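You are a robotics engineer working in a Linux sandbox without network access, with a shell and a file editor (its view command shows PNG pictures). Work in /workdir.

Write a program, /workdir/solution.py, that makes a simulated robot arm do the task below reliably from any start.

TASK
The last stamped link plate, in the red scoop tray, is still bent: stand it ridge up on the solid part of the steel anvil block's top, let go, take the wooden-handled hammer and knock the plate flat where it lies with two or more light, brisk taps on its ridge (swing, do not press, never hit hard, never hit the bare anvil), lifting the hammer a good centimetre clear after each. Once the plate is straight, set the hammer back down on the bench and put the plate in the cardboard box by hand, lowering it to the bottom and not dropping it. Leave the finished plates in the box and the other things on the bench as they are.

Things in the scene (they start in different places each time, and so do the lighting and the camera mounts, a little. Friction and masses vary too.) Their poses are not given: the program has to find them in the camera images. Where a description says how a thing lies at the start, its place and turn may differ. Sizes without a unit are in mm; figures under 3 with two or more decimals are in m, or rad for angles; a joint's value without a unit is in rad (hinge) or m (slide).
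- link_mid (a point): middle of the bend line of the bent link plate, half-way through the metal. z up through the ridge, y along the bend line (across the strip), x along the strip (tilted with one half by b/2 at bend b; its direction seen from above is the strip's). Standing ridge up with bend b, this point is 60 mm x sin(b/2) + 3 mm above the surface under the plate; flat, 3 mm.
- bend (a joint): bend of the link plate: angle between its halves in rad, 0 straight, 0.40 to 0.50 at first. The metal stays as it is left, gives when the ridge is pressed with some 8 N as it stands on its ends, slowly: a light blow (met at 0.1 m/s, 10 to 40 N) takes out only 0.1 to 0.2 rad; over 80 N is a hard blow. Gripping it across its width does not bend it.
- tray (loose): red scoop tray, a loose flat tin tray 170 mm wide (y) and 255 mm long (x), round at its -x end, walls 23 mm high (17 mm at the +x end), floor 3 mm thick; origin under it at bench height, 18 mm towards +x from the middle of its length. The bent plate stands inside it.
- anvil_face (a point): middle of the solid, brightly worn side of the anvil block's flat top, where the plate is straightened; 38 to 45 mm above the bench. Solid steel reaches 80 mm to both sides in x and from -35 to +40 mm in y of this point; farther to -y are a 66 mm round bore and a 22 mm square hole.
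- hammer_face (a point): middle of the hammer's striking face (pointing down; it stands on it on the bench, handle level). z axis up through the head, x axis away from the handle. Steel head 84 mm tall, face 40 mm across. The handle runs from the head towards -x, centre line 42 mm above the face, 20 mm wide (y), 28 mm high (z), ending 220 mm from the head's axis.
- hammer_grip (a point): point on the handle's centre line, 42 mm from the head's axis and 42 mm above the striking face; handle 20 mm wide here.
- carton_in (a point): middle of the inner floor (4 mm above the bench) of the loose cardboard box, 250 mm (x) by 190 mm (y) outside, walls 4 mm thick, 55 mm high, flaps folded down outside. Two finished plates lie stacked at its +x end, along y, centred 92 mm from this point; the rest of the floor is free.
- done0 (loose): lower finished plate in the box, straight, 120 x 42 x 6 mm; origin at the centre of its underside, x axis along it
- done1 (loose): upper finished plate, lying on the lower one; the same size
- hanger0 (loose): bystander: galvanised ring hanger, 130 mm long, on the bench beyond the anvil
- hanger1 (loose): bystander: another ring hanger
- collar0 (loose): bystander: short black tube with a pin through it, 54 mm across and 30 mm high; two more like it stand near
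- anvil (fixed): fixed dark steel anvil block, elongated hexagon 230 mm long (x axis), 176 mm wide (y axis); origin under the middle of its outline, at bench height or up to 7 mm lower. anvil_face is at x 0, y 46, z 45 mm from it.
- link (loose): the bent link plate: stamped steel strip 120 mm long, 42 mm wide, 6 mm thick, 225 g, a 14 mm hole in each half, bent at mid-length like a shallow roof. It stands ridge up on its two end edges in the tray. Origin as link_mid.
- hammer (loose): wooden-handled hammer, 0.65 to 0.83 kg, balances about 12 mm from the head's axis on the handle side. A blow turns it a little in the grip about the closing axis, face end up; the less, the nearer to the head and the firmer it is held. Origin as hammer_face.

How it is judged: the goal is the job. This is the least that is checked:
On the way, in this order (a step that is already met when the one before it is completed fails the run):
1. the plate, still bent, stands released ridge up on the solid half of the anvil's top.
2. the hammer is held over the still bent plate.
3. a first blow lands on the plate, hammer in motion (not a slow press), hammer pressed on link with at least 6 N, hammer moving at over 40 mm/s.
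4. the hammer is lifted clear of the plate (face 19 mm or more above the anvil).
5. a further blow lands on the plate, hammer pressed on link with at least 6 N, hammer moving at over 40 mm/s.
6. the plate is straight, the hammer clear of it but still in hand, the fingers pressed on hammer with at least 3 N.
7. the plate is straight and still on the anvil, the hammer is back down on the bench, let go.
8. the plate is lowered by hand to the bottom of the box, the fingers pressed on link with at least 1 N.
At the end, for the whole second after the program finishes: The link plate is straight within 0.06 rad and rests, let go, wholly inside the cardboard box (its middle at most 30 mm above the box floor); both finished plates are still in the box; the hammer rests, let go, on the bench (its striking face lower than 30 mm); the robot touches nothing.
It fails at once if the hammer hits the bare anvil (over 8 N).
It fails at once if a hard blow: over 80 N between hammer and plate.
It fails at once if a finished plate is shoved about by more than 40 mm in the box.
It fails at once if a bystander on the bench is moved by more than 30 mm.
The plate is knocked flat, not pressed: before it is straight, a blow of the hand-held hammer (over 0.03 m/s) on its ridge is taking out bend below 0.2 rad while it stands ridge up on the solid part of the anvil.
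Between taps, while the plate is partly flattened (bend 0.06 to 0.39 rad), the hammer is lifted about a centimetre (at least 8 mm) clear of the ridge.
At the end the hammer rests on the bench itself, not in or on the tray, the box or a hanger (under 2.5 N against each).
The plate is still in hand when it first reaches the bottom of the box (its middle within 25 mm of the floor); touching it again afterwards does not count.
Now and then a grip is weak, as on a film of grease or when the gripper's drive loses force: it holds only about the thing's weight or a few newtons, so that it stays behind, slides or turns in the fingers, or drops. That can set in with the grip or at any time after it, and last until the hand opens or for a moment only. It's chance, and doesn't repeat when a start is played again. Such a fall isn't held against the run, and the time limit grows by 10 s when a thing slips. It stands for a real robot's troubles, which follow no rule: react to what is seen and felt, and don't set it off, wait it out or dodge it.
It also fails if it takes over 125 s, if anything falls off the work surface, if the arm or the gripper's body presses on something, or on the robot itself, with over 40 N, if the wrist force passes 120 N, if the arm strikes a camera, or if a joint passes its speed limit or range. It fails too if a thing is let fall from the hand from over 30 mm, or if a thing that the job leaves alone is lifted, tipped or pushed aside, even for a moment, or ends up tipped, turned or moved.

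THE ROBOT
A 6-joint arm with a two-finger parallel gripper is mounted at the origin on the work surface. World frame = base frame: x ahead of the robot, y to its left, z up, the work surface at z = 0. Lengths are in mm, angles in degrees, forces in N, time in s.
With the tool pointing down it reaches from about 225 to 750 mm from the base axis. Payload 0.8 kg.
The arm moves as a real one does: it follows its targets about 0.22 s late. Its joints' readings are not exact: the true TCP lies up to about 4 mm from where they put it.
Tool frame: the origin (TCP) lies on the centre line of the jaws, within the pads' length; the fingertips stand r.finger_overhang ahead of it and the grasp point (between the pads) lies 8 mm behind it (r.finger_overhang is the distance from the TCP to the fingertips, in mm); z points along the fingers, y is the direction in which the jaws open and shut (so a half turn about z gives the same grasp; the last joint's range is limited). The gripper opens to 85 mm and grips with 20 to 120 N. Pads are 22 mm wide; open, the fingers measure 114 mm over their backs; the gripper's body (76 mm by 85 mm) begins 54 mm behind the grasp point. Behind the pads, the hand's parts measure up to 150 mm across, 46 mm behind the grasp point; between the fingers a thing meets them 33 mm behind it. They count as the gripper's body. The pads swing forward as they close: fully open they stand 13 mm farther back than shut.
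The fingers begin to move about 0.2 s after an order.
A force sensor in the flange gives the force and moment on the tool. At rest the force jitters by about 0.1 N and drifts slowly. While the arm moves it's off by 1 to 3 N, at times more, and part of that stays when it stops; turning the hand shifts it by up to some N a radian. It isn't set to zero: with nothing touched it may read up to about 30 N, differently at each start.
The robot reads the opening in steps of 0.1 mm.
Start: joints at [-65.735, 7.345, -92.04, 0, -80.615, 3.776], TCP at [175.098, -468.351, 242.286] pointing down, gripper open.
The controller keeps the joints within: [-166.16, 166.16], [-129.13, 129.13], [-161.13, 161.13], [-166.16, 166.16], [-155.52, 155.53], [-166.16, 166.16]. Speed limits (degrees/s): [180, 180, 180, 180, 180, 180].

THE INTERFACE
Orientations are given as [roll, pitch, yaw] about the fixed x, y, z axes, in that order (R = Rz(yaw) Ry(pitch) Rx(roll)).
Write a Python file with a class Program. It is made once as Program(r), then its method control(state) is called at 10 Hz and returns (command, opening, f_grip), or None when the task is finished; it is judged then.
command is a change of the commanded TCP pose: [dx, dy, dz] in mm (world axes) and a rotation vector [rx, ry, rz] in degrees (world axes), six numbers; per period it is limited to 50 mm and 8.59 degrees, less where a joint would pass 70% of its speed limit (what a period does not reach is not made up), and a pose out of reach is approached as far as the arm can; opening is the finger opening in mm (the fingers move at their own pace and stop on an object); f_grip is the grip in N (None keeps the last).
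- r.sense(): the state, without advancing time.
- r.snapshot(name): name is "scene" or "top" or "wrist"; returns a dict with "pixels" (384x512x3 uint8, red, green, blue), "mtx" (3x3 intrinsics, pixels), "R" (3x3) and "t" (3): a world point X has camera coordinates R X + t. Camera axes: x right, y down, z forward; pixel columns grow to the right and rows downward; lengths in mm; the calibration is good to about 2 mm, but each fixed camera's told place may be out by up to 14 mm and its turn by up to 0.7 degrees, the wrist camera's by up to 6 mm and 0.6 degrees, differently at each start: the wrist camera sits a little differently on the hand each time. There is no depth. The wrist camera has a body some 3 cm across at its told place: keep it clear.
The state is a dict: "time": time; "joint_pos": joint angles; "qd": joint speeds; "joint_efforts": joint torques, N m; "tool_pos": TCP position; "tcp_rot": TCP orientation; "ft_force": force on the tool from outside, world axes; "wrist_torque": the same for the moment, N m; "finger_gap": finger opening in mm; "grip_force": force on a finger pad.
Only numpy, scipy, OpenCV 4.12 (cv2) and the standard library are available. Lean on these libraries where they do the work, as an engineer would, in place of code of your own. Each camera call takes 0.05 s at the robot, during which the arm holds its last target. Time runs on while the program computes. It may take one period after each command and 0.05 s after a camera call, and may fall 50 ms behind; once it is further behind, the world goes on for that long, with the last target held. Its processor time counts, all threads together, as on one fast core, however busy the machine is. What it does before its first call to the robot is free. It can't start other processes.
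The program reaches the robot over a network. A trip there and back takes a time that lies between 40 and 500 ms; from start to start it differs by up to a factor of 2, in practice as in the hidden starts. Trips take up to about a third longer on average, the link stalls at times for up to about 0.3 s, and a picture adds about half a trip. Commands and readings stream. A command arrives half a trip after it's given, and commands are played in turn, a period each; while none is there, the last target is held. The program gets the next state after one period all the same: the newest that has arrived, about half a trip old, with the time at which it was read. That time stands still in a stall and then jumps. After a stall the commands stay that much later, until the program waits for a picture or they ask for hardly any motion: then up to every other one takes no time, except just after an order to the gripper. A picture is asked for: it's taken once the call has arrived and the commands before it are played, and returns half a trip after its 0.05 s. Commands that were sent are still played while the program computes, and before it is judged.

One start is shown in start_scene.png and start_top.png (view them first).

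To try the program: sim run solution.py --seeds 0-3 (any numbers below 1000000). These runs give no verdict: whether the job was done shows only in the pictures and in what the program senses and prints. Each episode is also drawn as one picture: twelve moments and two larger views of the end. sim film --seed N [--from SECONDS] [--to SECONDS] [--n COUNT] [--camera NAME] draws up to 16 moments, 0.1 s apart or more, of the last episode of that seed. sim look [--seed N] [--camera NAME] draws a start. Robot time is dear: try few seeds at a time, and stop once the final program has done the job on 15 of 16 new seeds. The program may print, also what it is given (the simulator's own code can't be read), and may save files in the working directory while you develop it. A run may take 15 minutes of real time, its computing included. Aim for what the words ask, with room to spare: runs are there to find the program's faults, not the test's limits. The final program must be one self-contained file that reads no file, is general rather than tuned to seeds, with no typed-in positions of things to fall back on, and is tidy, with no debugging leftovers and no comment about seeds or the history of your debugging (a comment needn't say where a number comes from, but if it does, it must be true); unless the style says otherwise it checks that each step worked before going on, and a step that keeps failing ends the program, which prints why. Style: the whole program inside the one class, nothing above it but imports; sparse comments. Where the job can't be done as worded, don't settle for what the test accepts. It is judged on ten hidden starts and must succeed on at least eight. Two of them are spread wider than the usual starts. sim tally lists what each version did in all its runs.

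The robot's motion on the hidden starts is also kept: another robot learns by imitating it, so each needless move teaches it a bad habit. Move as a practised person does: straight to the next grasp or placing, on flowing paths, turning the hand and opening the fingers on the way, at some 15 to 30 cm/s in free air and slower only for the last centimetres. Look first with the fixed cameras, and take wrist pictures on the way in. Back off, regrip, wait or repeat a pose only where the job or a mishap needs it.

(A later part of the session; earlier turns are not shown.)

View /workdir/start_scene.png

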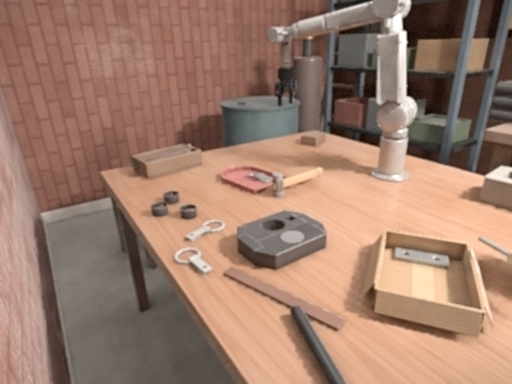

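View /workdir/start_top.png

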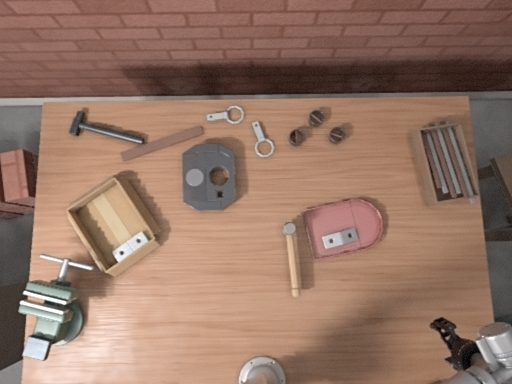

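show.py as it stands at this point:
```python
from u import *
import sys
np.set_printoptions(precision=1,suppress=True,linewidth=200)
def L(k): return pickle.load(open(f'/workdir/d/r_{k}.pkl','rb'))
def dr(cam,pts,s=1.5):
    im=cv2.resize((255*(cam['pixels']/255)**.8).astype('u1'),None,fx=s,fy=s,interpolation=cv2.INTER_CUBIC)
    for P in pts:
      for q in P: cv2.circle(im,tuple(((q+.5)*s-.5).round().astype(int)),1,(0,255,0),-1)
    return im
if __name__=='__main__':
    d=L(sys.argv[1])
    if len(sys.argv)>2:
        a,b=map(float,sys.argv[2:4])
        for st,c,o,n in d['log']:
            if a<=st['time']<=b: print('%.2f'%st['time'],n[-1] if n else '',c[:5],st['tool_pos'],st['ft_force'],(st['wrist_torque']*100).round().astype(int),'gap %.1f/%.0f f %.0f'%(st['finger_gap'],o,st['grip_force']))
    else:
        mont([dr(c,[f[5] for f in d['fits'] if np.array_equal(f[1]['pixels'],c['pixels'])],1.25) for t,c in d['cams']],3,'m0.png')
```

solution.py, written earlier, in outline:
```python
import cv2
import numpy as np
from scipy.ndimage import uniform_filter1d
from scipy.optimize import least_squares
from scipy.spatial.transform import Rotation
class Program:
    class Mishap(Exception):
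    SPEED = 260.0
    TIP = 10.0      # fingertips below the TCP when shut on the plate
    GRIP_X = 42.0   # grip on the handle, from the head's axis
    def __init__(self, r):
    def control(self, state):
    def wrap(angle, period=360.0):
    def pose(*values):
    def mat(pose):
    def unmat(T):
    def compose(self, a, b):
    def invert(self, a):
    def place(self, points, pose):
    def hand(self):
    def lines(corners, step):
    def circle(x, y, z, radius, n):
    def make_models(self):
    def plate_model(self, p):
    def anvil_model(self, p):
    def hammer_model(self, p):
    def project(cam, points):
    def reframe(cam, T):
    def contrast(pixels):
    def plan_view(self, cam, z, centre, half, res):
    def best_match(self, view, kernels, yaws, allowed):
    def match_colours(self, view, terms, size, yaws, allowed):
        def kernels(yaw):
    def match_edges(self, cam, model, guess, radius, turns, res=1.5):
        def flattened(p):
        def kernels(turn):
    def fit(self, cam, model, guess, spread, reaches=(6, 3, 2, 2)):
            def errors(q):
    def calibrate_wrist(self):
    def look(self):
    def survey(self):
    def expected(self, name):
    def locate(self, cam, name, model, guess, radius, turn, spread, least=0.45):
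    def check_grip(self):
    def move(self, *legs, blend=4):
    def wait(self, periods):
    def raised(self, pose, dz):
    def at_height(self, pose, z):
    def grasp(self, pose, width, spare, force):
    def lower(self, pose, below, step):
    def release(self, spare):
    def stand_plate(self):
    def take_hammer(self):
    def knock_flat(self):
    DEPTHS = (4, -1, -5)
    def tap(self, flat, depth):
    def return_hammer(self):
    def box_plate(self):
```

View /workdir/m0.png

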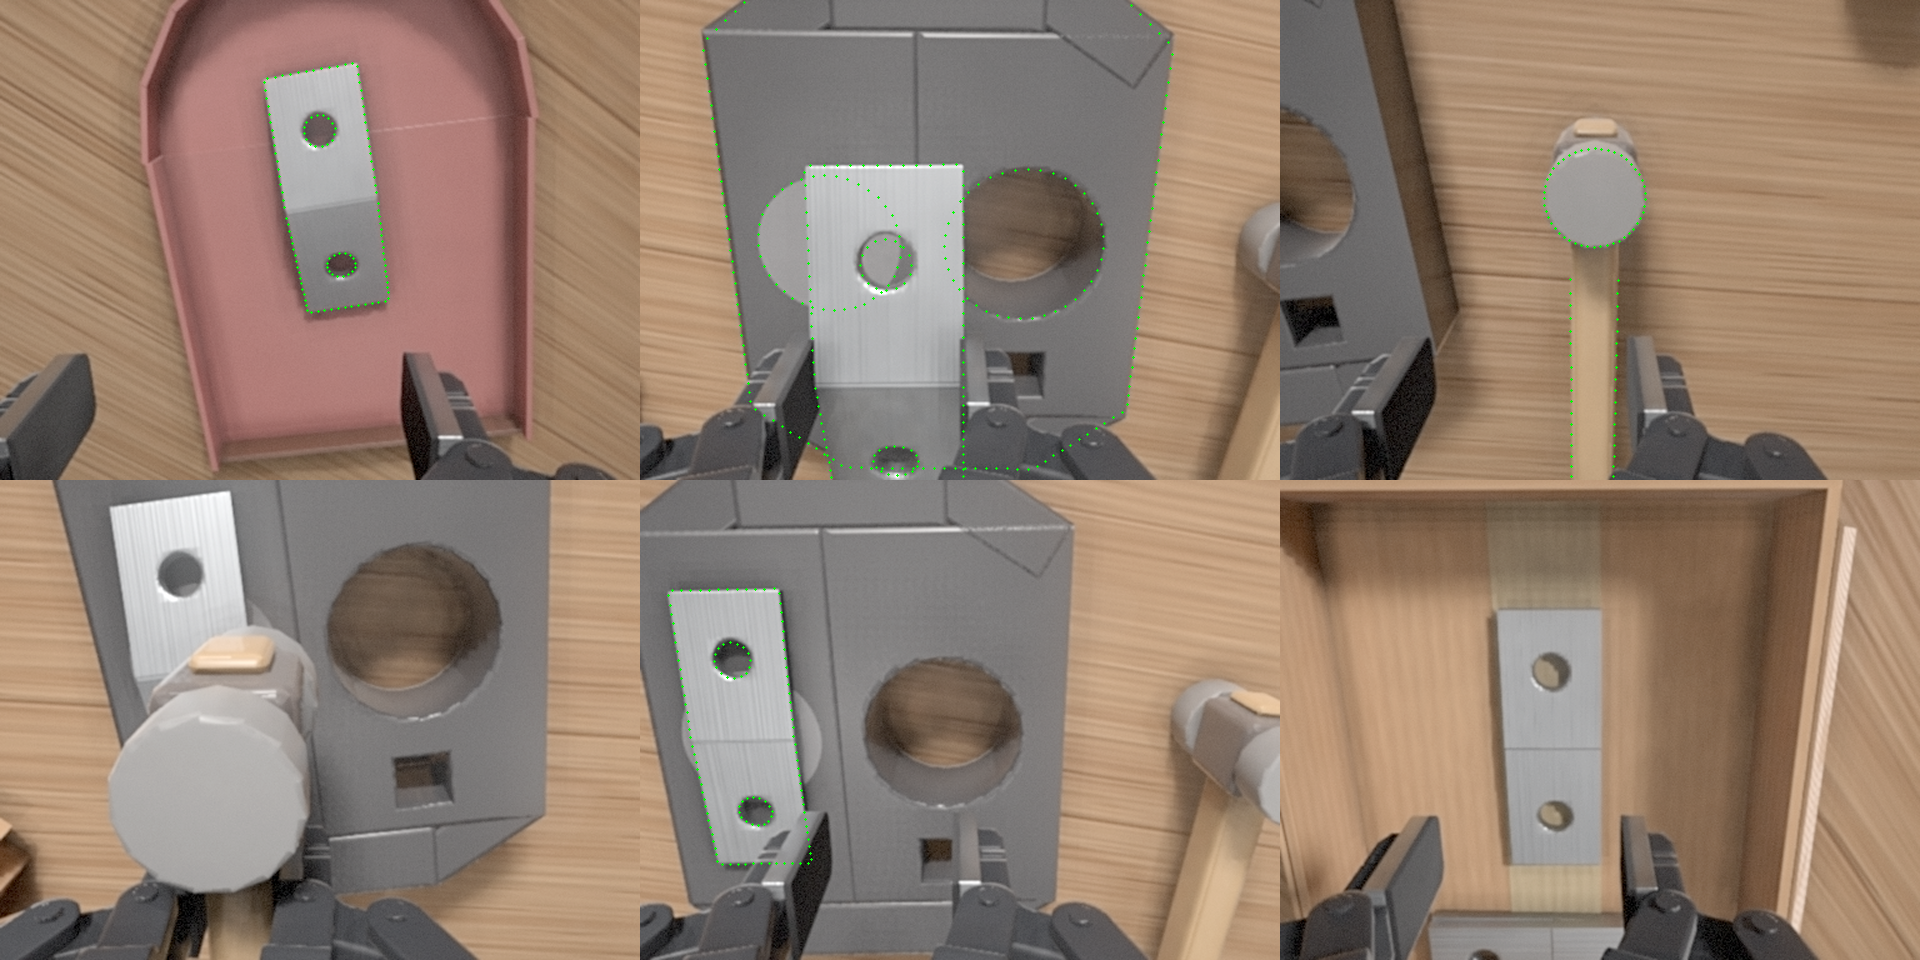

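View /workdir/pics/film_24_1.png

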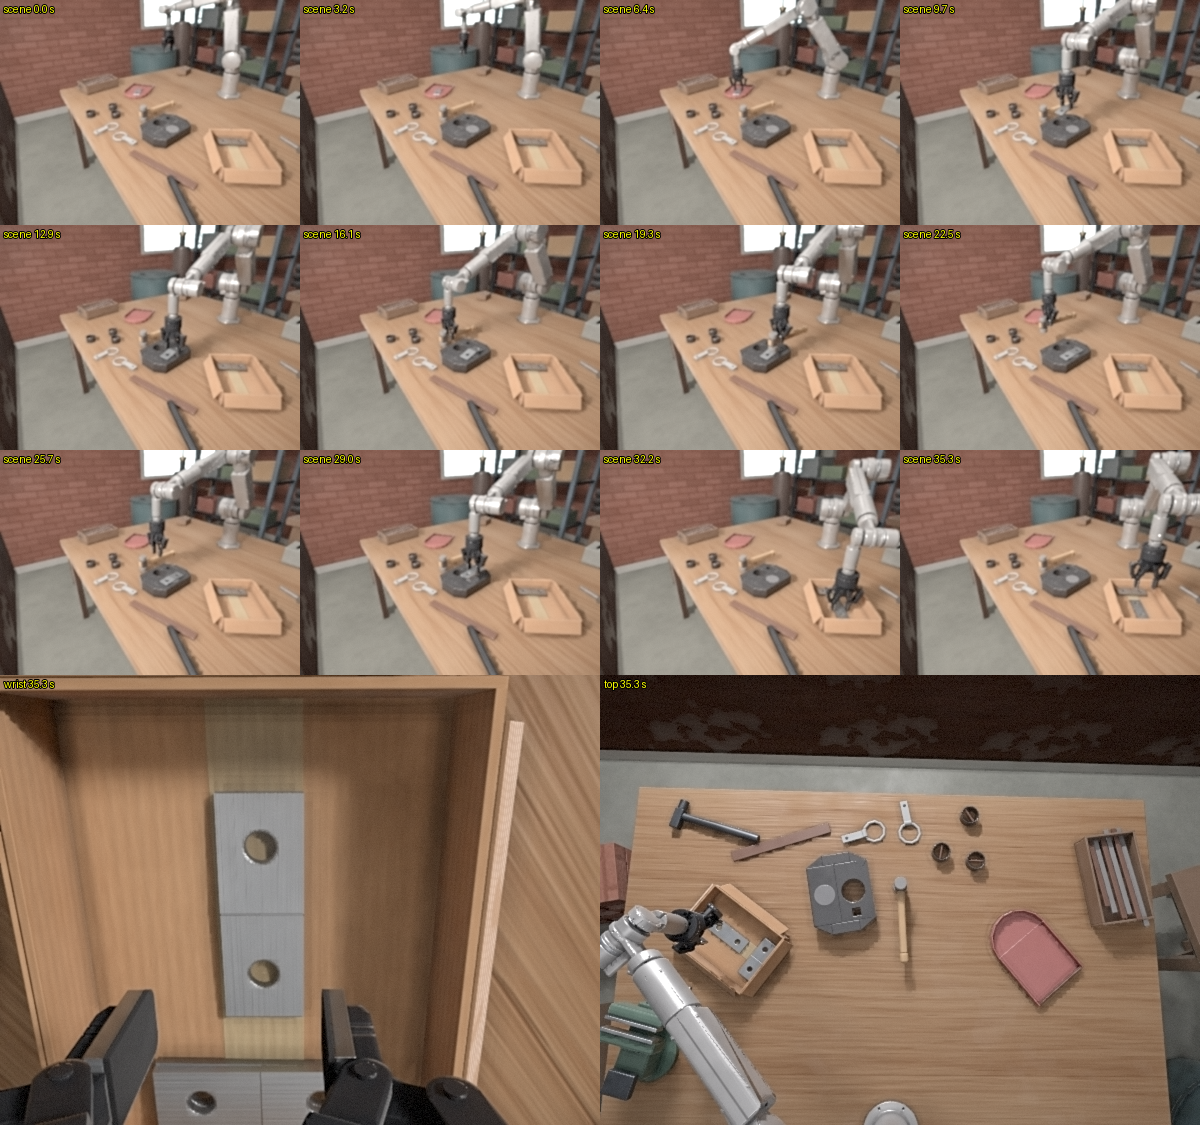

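```bash
cd /workdir; cat > t6.py <<'E'
from show import *
import solution
np.set_printoptions(precision=2)
p=solution.Program(None);p.make_models()
def model(q):
    Ln,W,hx,hr,x0=q[7:]
    half=np.concatenate([p.lines([(0,1,3),(1,1,3),(1,-1,3)],1/16)[:16]*[Ln,W,1],p.lines([(0,-1,3),(1,-1,3)],1/16)*[Ln,W,1],p.lines([(1,-1,3),(1,1,3)],1/6)*[Ln,W,1],p.circle(hx,0,3,hr,16)])
    half=p.place(half,p.pose(0,0,0,0,np.degrees(q[6])/2))
    return p.place(np.concatenate([half,half*[-1,1,1],p.lines([(0,-18,3),(0,18,3)],3)]),q)
ims=[]
for k in (9405,3779):
  d=L(k)
  for n,cam,g,r,q,_ in d['fits']:
    if n!='plate_model':continue
    for nm,sp in(('fixed',[0,0,0,0,0]),('free',[2,0,2,1,0])):
      for b in(.45,):
        g=np.r_[r,60,21,33,7,0]
        if g[6]>.3: g[6]=b
        f,q=p.fit(cam,model,g,[5,5,5,3,2 if abs(r[0])<20 else 0,0,.2]+sp,(8,6,3,2,2)); print(k,nm,f,round(q,2),'floor',round(f[2]-3-60*np.sin(f[6]/2),1))
    P=p.project(cam,model(f)[:,0]); im=dr(cam,[P],4); c=(P.mean(0)*4).astype(int); x=max(c[0]-300,0);y=min(max(c[1]-500,0),536)
    ims.append(im[y:y+1000,x:x+600])
mont(ims,4,'m0.png')
E
python3 t6.py
```

View /workdir/m0.png

```text
9405 fixed [ 495.66 -381.44   26.84   42.88    0.      0.      0.56   60.     21.     33.      7.      0.  ] 0.86 floor 7.1
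9405 free [ 495.51 -381.57   26.52   42.84    0.      0.      0.58   60.36   21.     34.16    7.82    0.  ] 0.95 floor 6.3
9405 fixed [ 0.5  -0.18 -1.14  0.04 -0.91  0.    0.52 60.   21.   33.    7.    0.  ] 0.65 floor -19.5
9405 free [-1.03  0.52 -3.61 -0.8  -3.05  0.    0.48 61.07 21.   35.31  8.04  0.  ] 0.69 floor -20.9
9405 fixed [640.64 200.71  54.1   10.66   0.     0.     0.08  60.    21.    33.     7.     0.  ] 0.77 floor 48.6
9405 free [641.57 199.97  56.16  10.7    0.     0.     0.09  59.23  21.    33.34   7.63   0.  ] 0.92 floor 50.4
3779 fixed [448.41 490.94  25.25 -89.     0.     0.     0.51  60.    21.    33.     7.     0.  ] 0.8 floor 7.0
3779 free [448.39 490.06  23.91 -89.02   0.     0.     0.4   58.84  21.    33.06   7.6    0.  ] 0.93 floor 8.9
```

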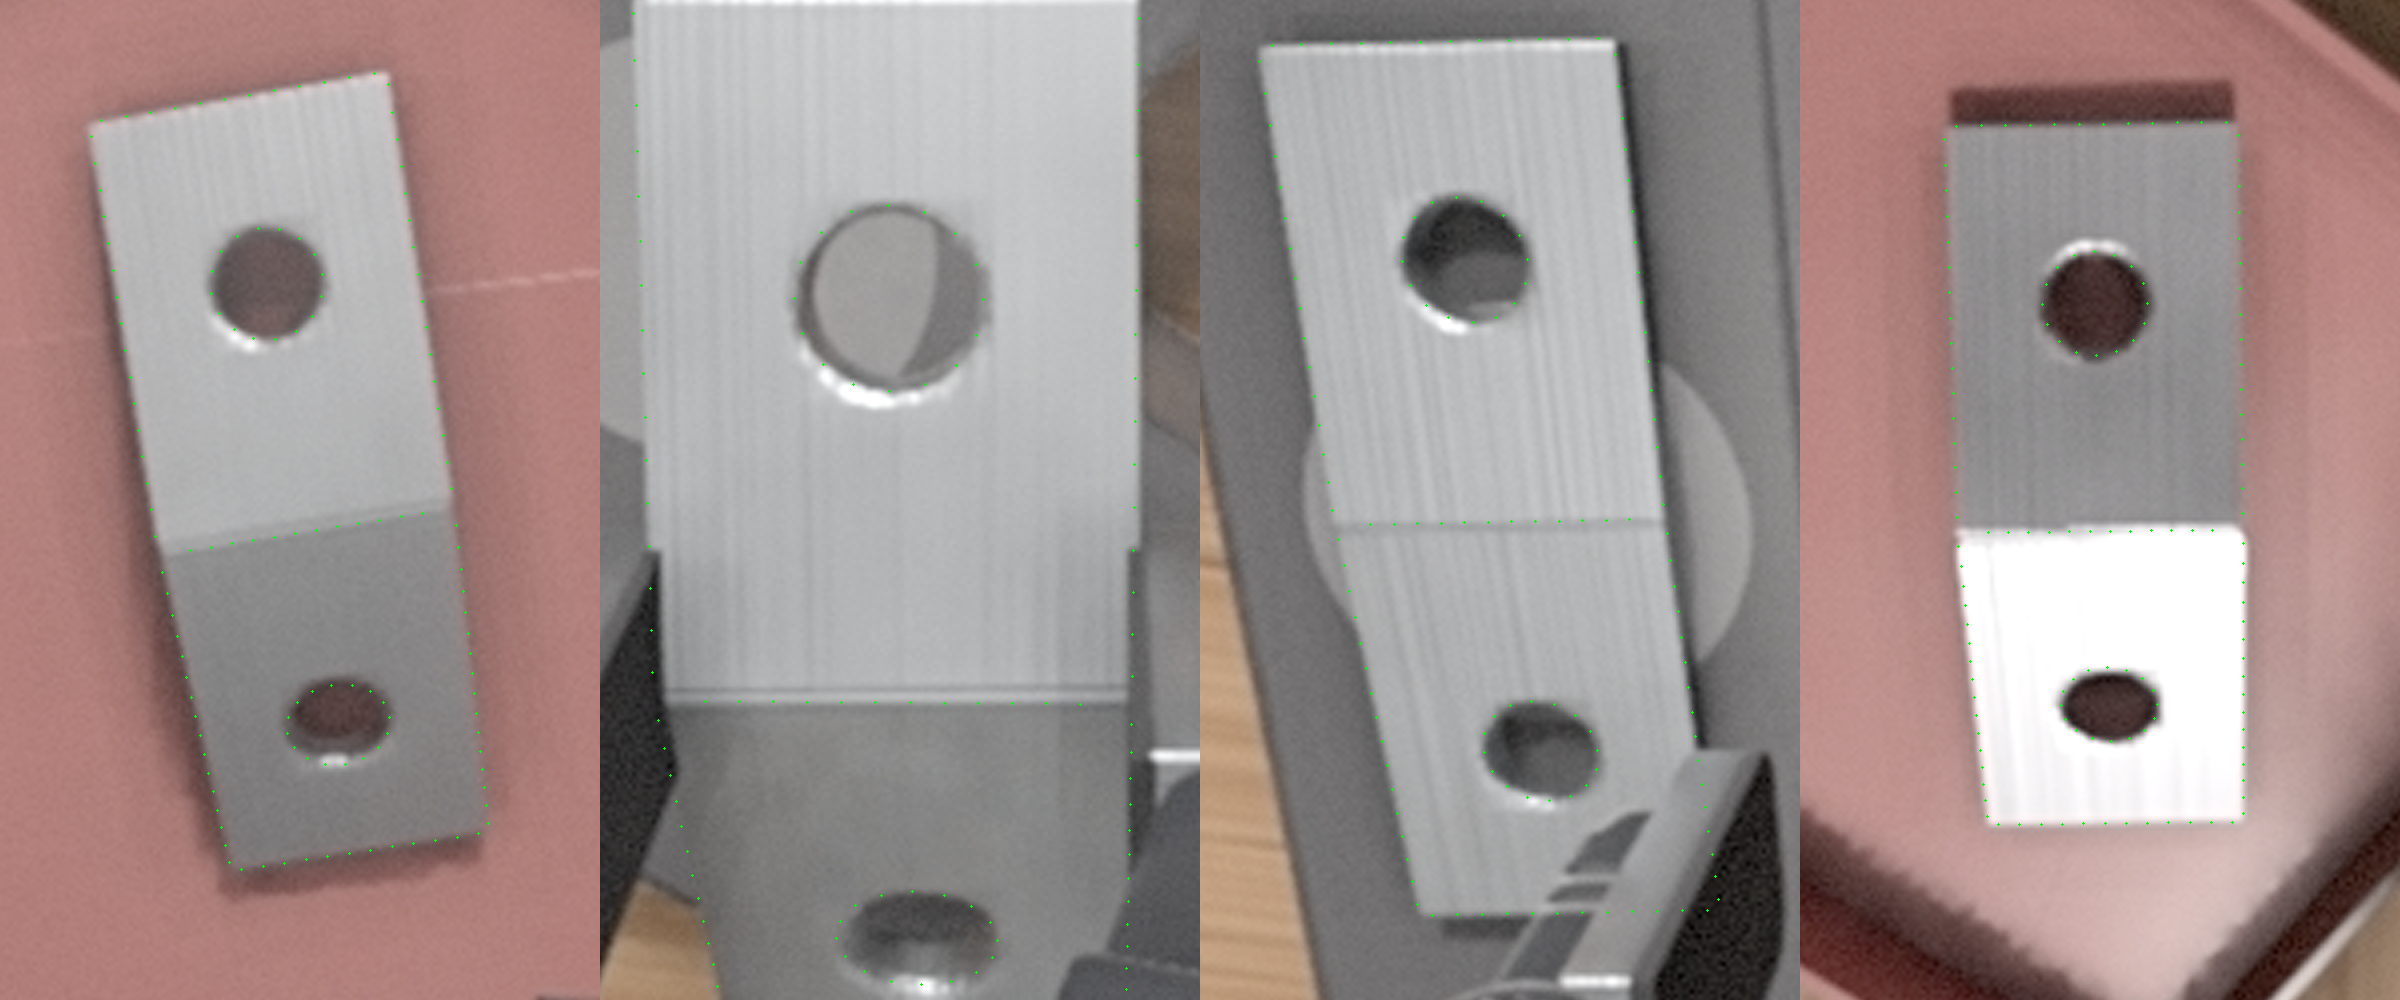

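```bash
cd /workdir; cat > t7.py <<'E'
from show import *
import solution
from scipy.optimize import least_squares
from scipy.signal import lsim
np.set_printoptions(precision=2)
p=solution.Program(None);p.make_models()
d=L(9405)
n,cam,g,r,q,_=[f for f in d['fits'] if f[0]=='hammer_model'][0]
c2=d['cams'][3][1]; c2=p.reframe(c2,p.mat(c2['hand']))
for R in(16.5,17,17.3,17.6):
    m=lambda x:p.place(p.circle(0,0,84,R,48),x)
    a,q1=p.fit(cam,m,r,[9,9,9,0,0,0]); b,q2=p.fit(c2,m,p.pose(42,0,-35),[9,9,9,0,0,0],(12,6,3,2)); print(R,a,q1,b,q2,40.2+b[2])
log=d['log'];T=np.array([l[0]['time'] for l in log]);Z=np.array([l[0]['tool_pos'][2] for l in log]);C=np.array([l[1][2] for l in log])
i=np.where((T>12.9)&(T<14.05))[0]
for a,b in((14.0,16.2),(10.3,11.7),(21.3,23.5)):
    i=np.where((T>a)&(T<b))[0]; j=np.arange(i[0]-8,i[-1]+1)
    t0=np.median(T[i[2:]]-0.1*(i[2:]-j[0]))
    def sim(x):
        t=np.arange(0,.1*len(j)+1,.005);u=np.interp(t-x[0],.1*np.arange(len(j)),C[j]);w,z=x[1:]
        y=lsim(([w*w],[1,2*z*w,w*w]),u-u[0],t)[1]+u[0];return np.interp(T[i[2:]]-t0,t,y)-Z[i[2:]]
    s=least_squares(sim,[.3,12,1],diff_step=1e-3);print(s.x,s.fun)
E
python3 t7.py
```

```text
16.5 [670.19 -13.79  10.92   3.72   0.     0.  ] 0.875 [ 43.8   -1.27 -34.6    0.     0.     0.  ] 0.8333333333333334 5.601832380302241
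17 [668.82 -13.87   5.85   3.72   0.     0.  ] 0.8958333333333334 [ 42.5   -0.71 -37.02   0.     0.     0.  ] 0.8333333333333334 3.184635179808872
17.3 [668.11 -13.89   2.94   3.72   0.     0.  ] 0.9166666666666666 [ 41.76  -0.37 -38.44   0.     0.     0.  ] 0.8333333333333334 1.7592338416474789
17.6 [667.37 -13.89  -0.08   3.72   0.     0.  ] 0.8333333333333334 [ 40.99  -0.04 -39.89   0.     0.     0.  ] 0.8333333333333334 0.3110488262097917
[ 0.54 64.26  4.2 ] [ 0.01 -0.   -0.   -0.45 -0.67  0.36  0.27 -0.05 -0.11 -0.07  0.05  0.05 -0.04 -0.35]
[ 0.6  69.37  3.89] [-0.16 -0.08 -0.06  0.04 -0.44 -0.23  0.31  0.45  0.1  -0.19 -0.45 -0.57]
[ 0.6  63.59  3.87] [-0.25 -0.19 -0.3  -0.3  -0.29 -0.46 -0.57 -0.53 -0.46 -0.15 -0.45 -0.09  0.14  0.2   0.18  0.05 -0.15 -0.36 -0.49 -0.49]
```

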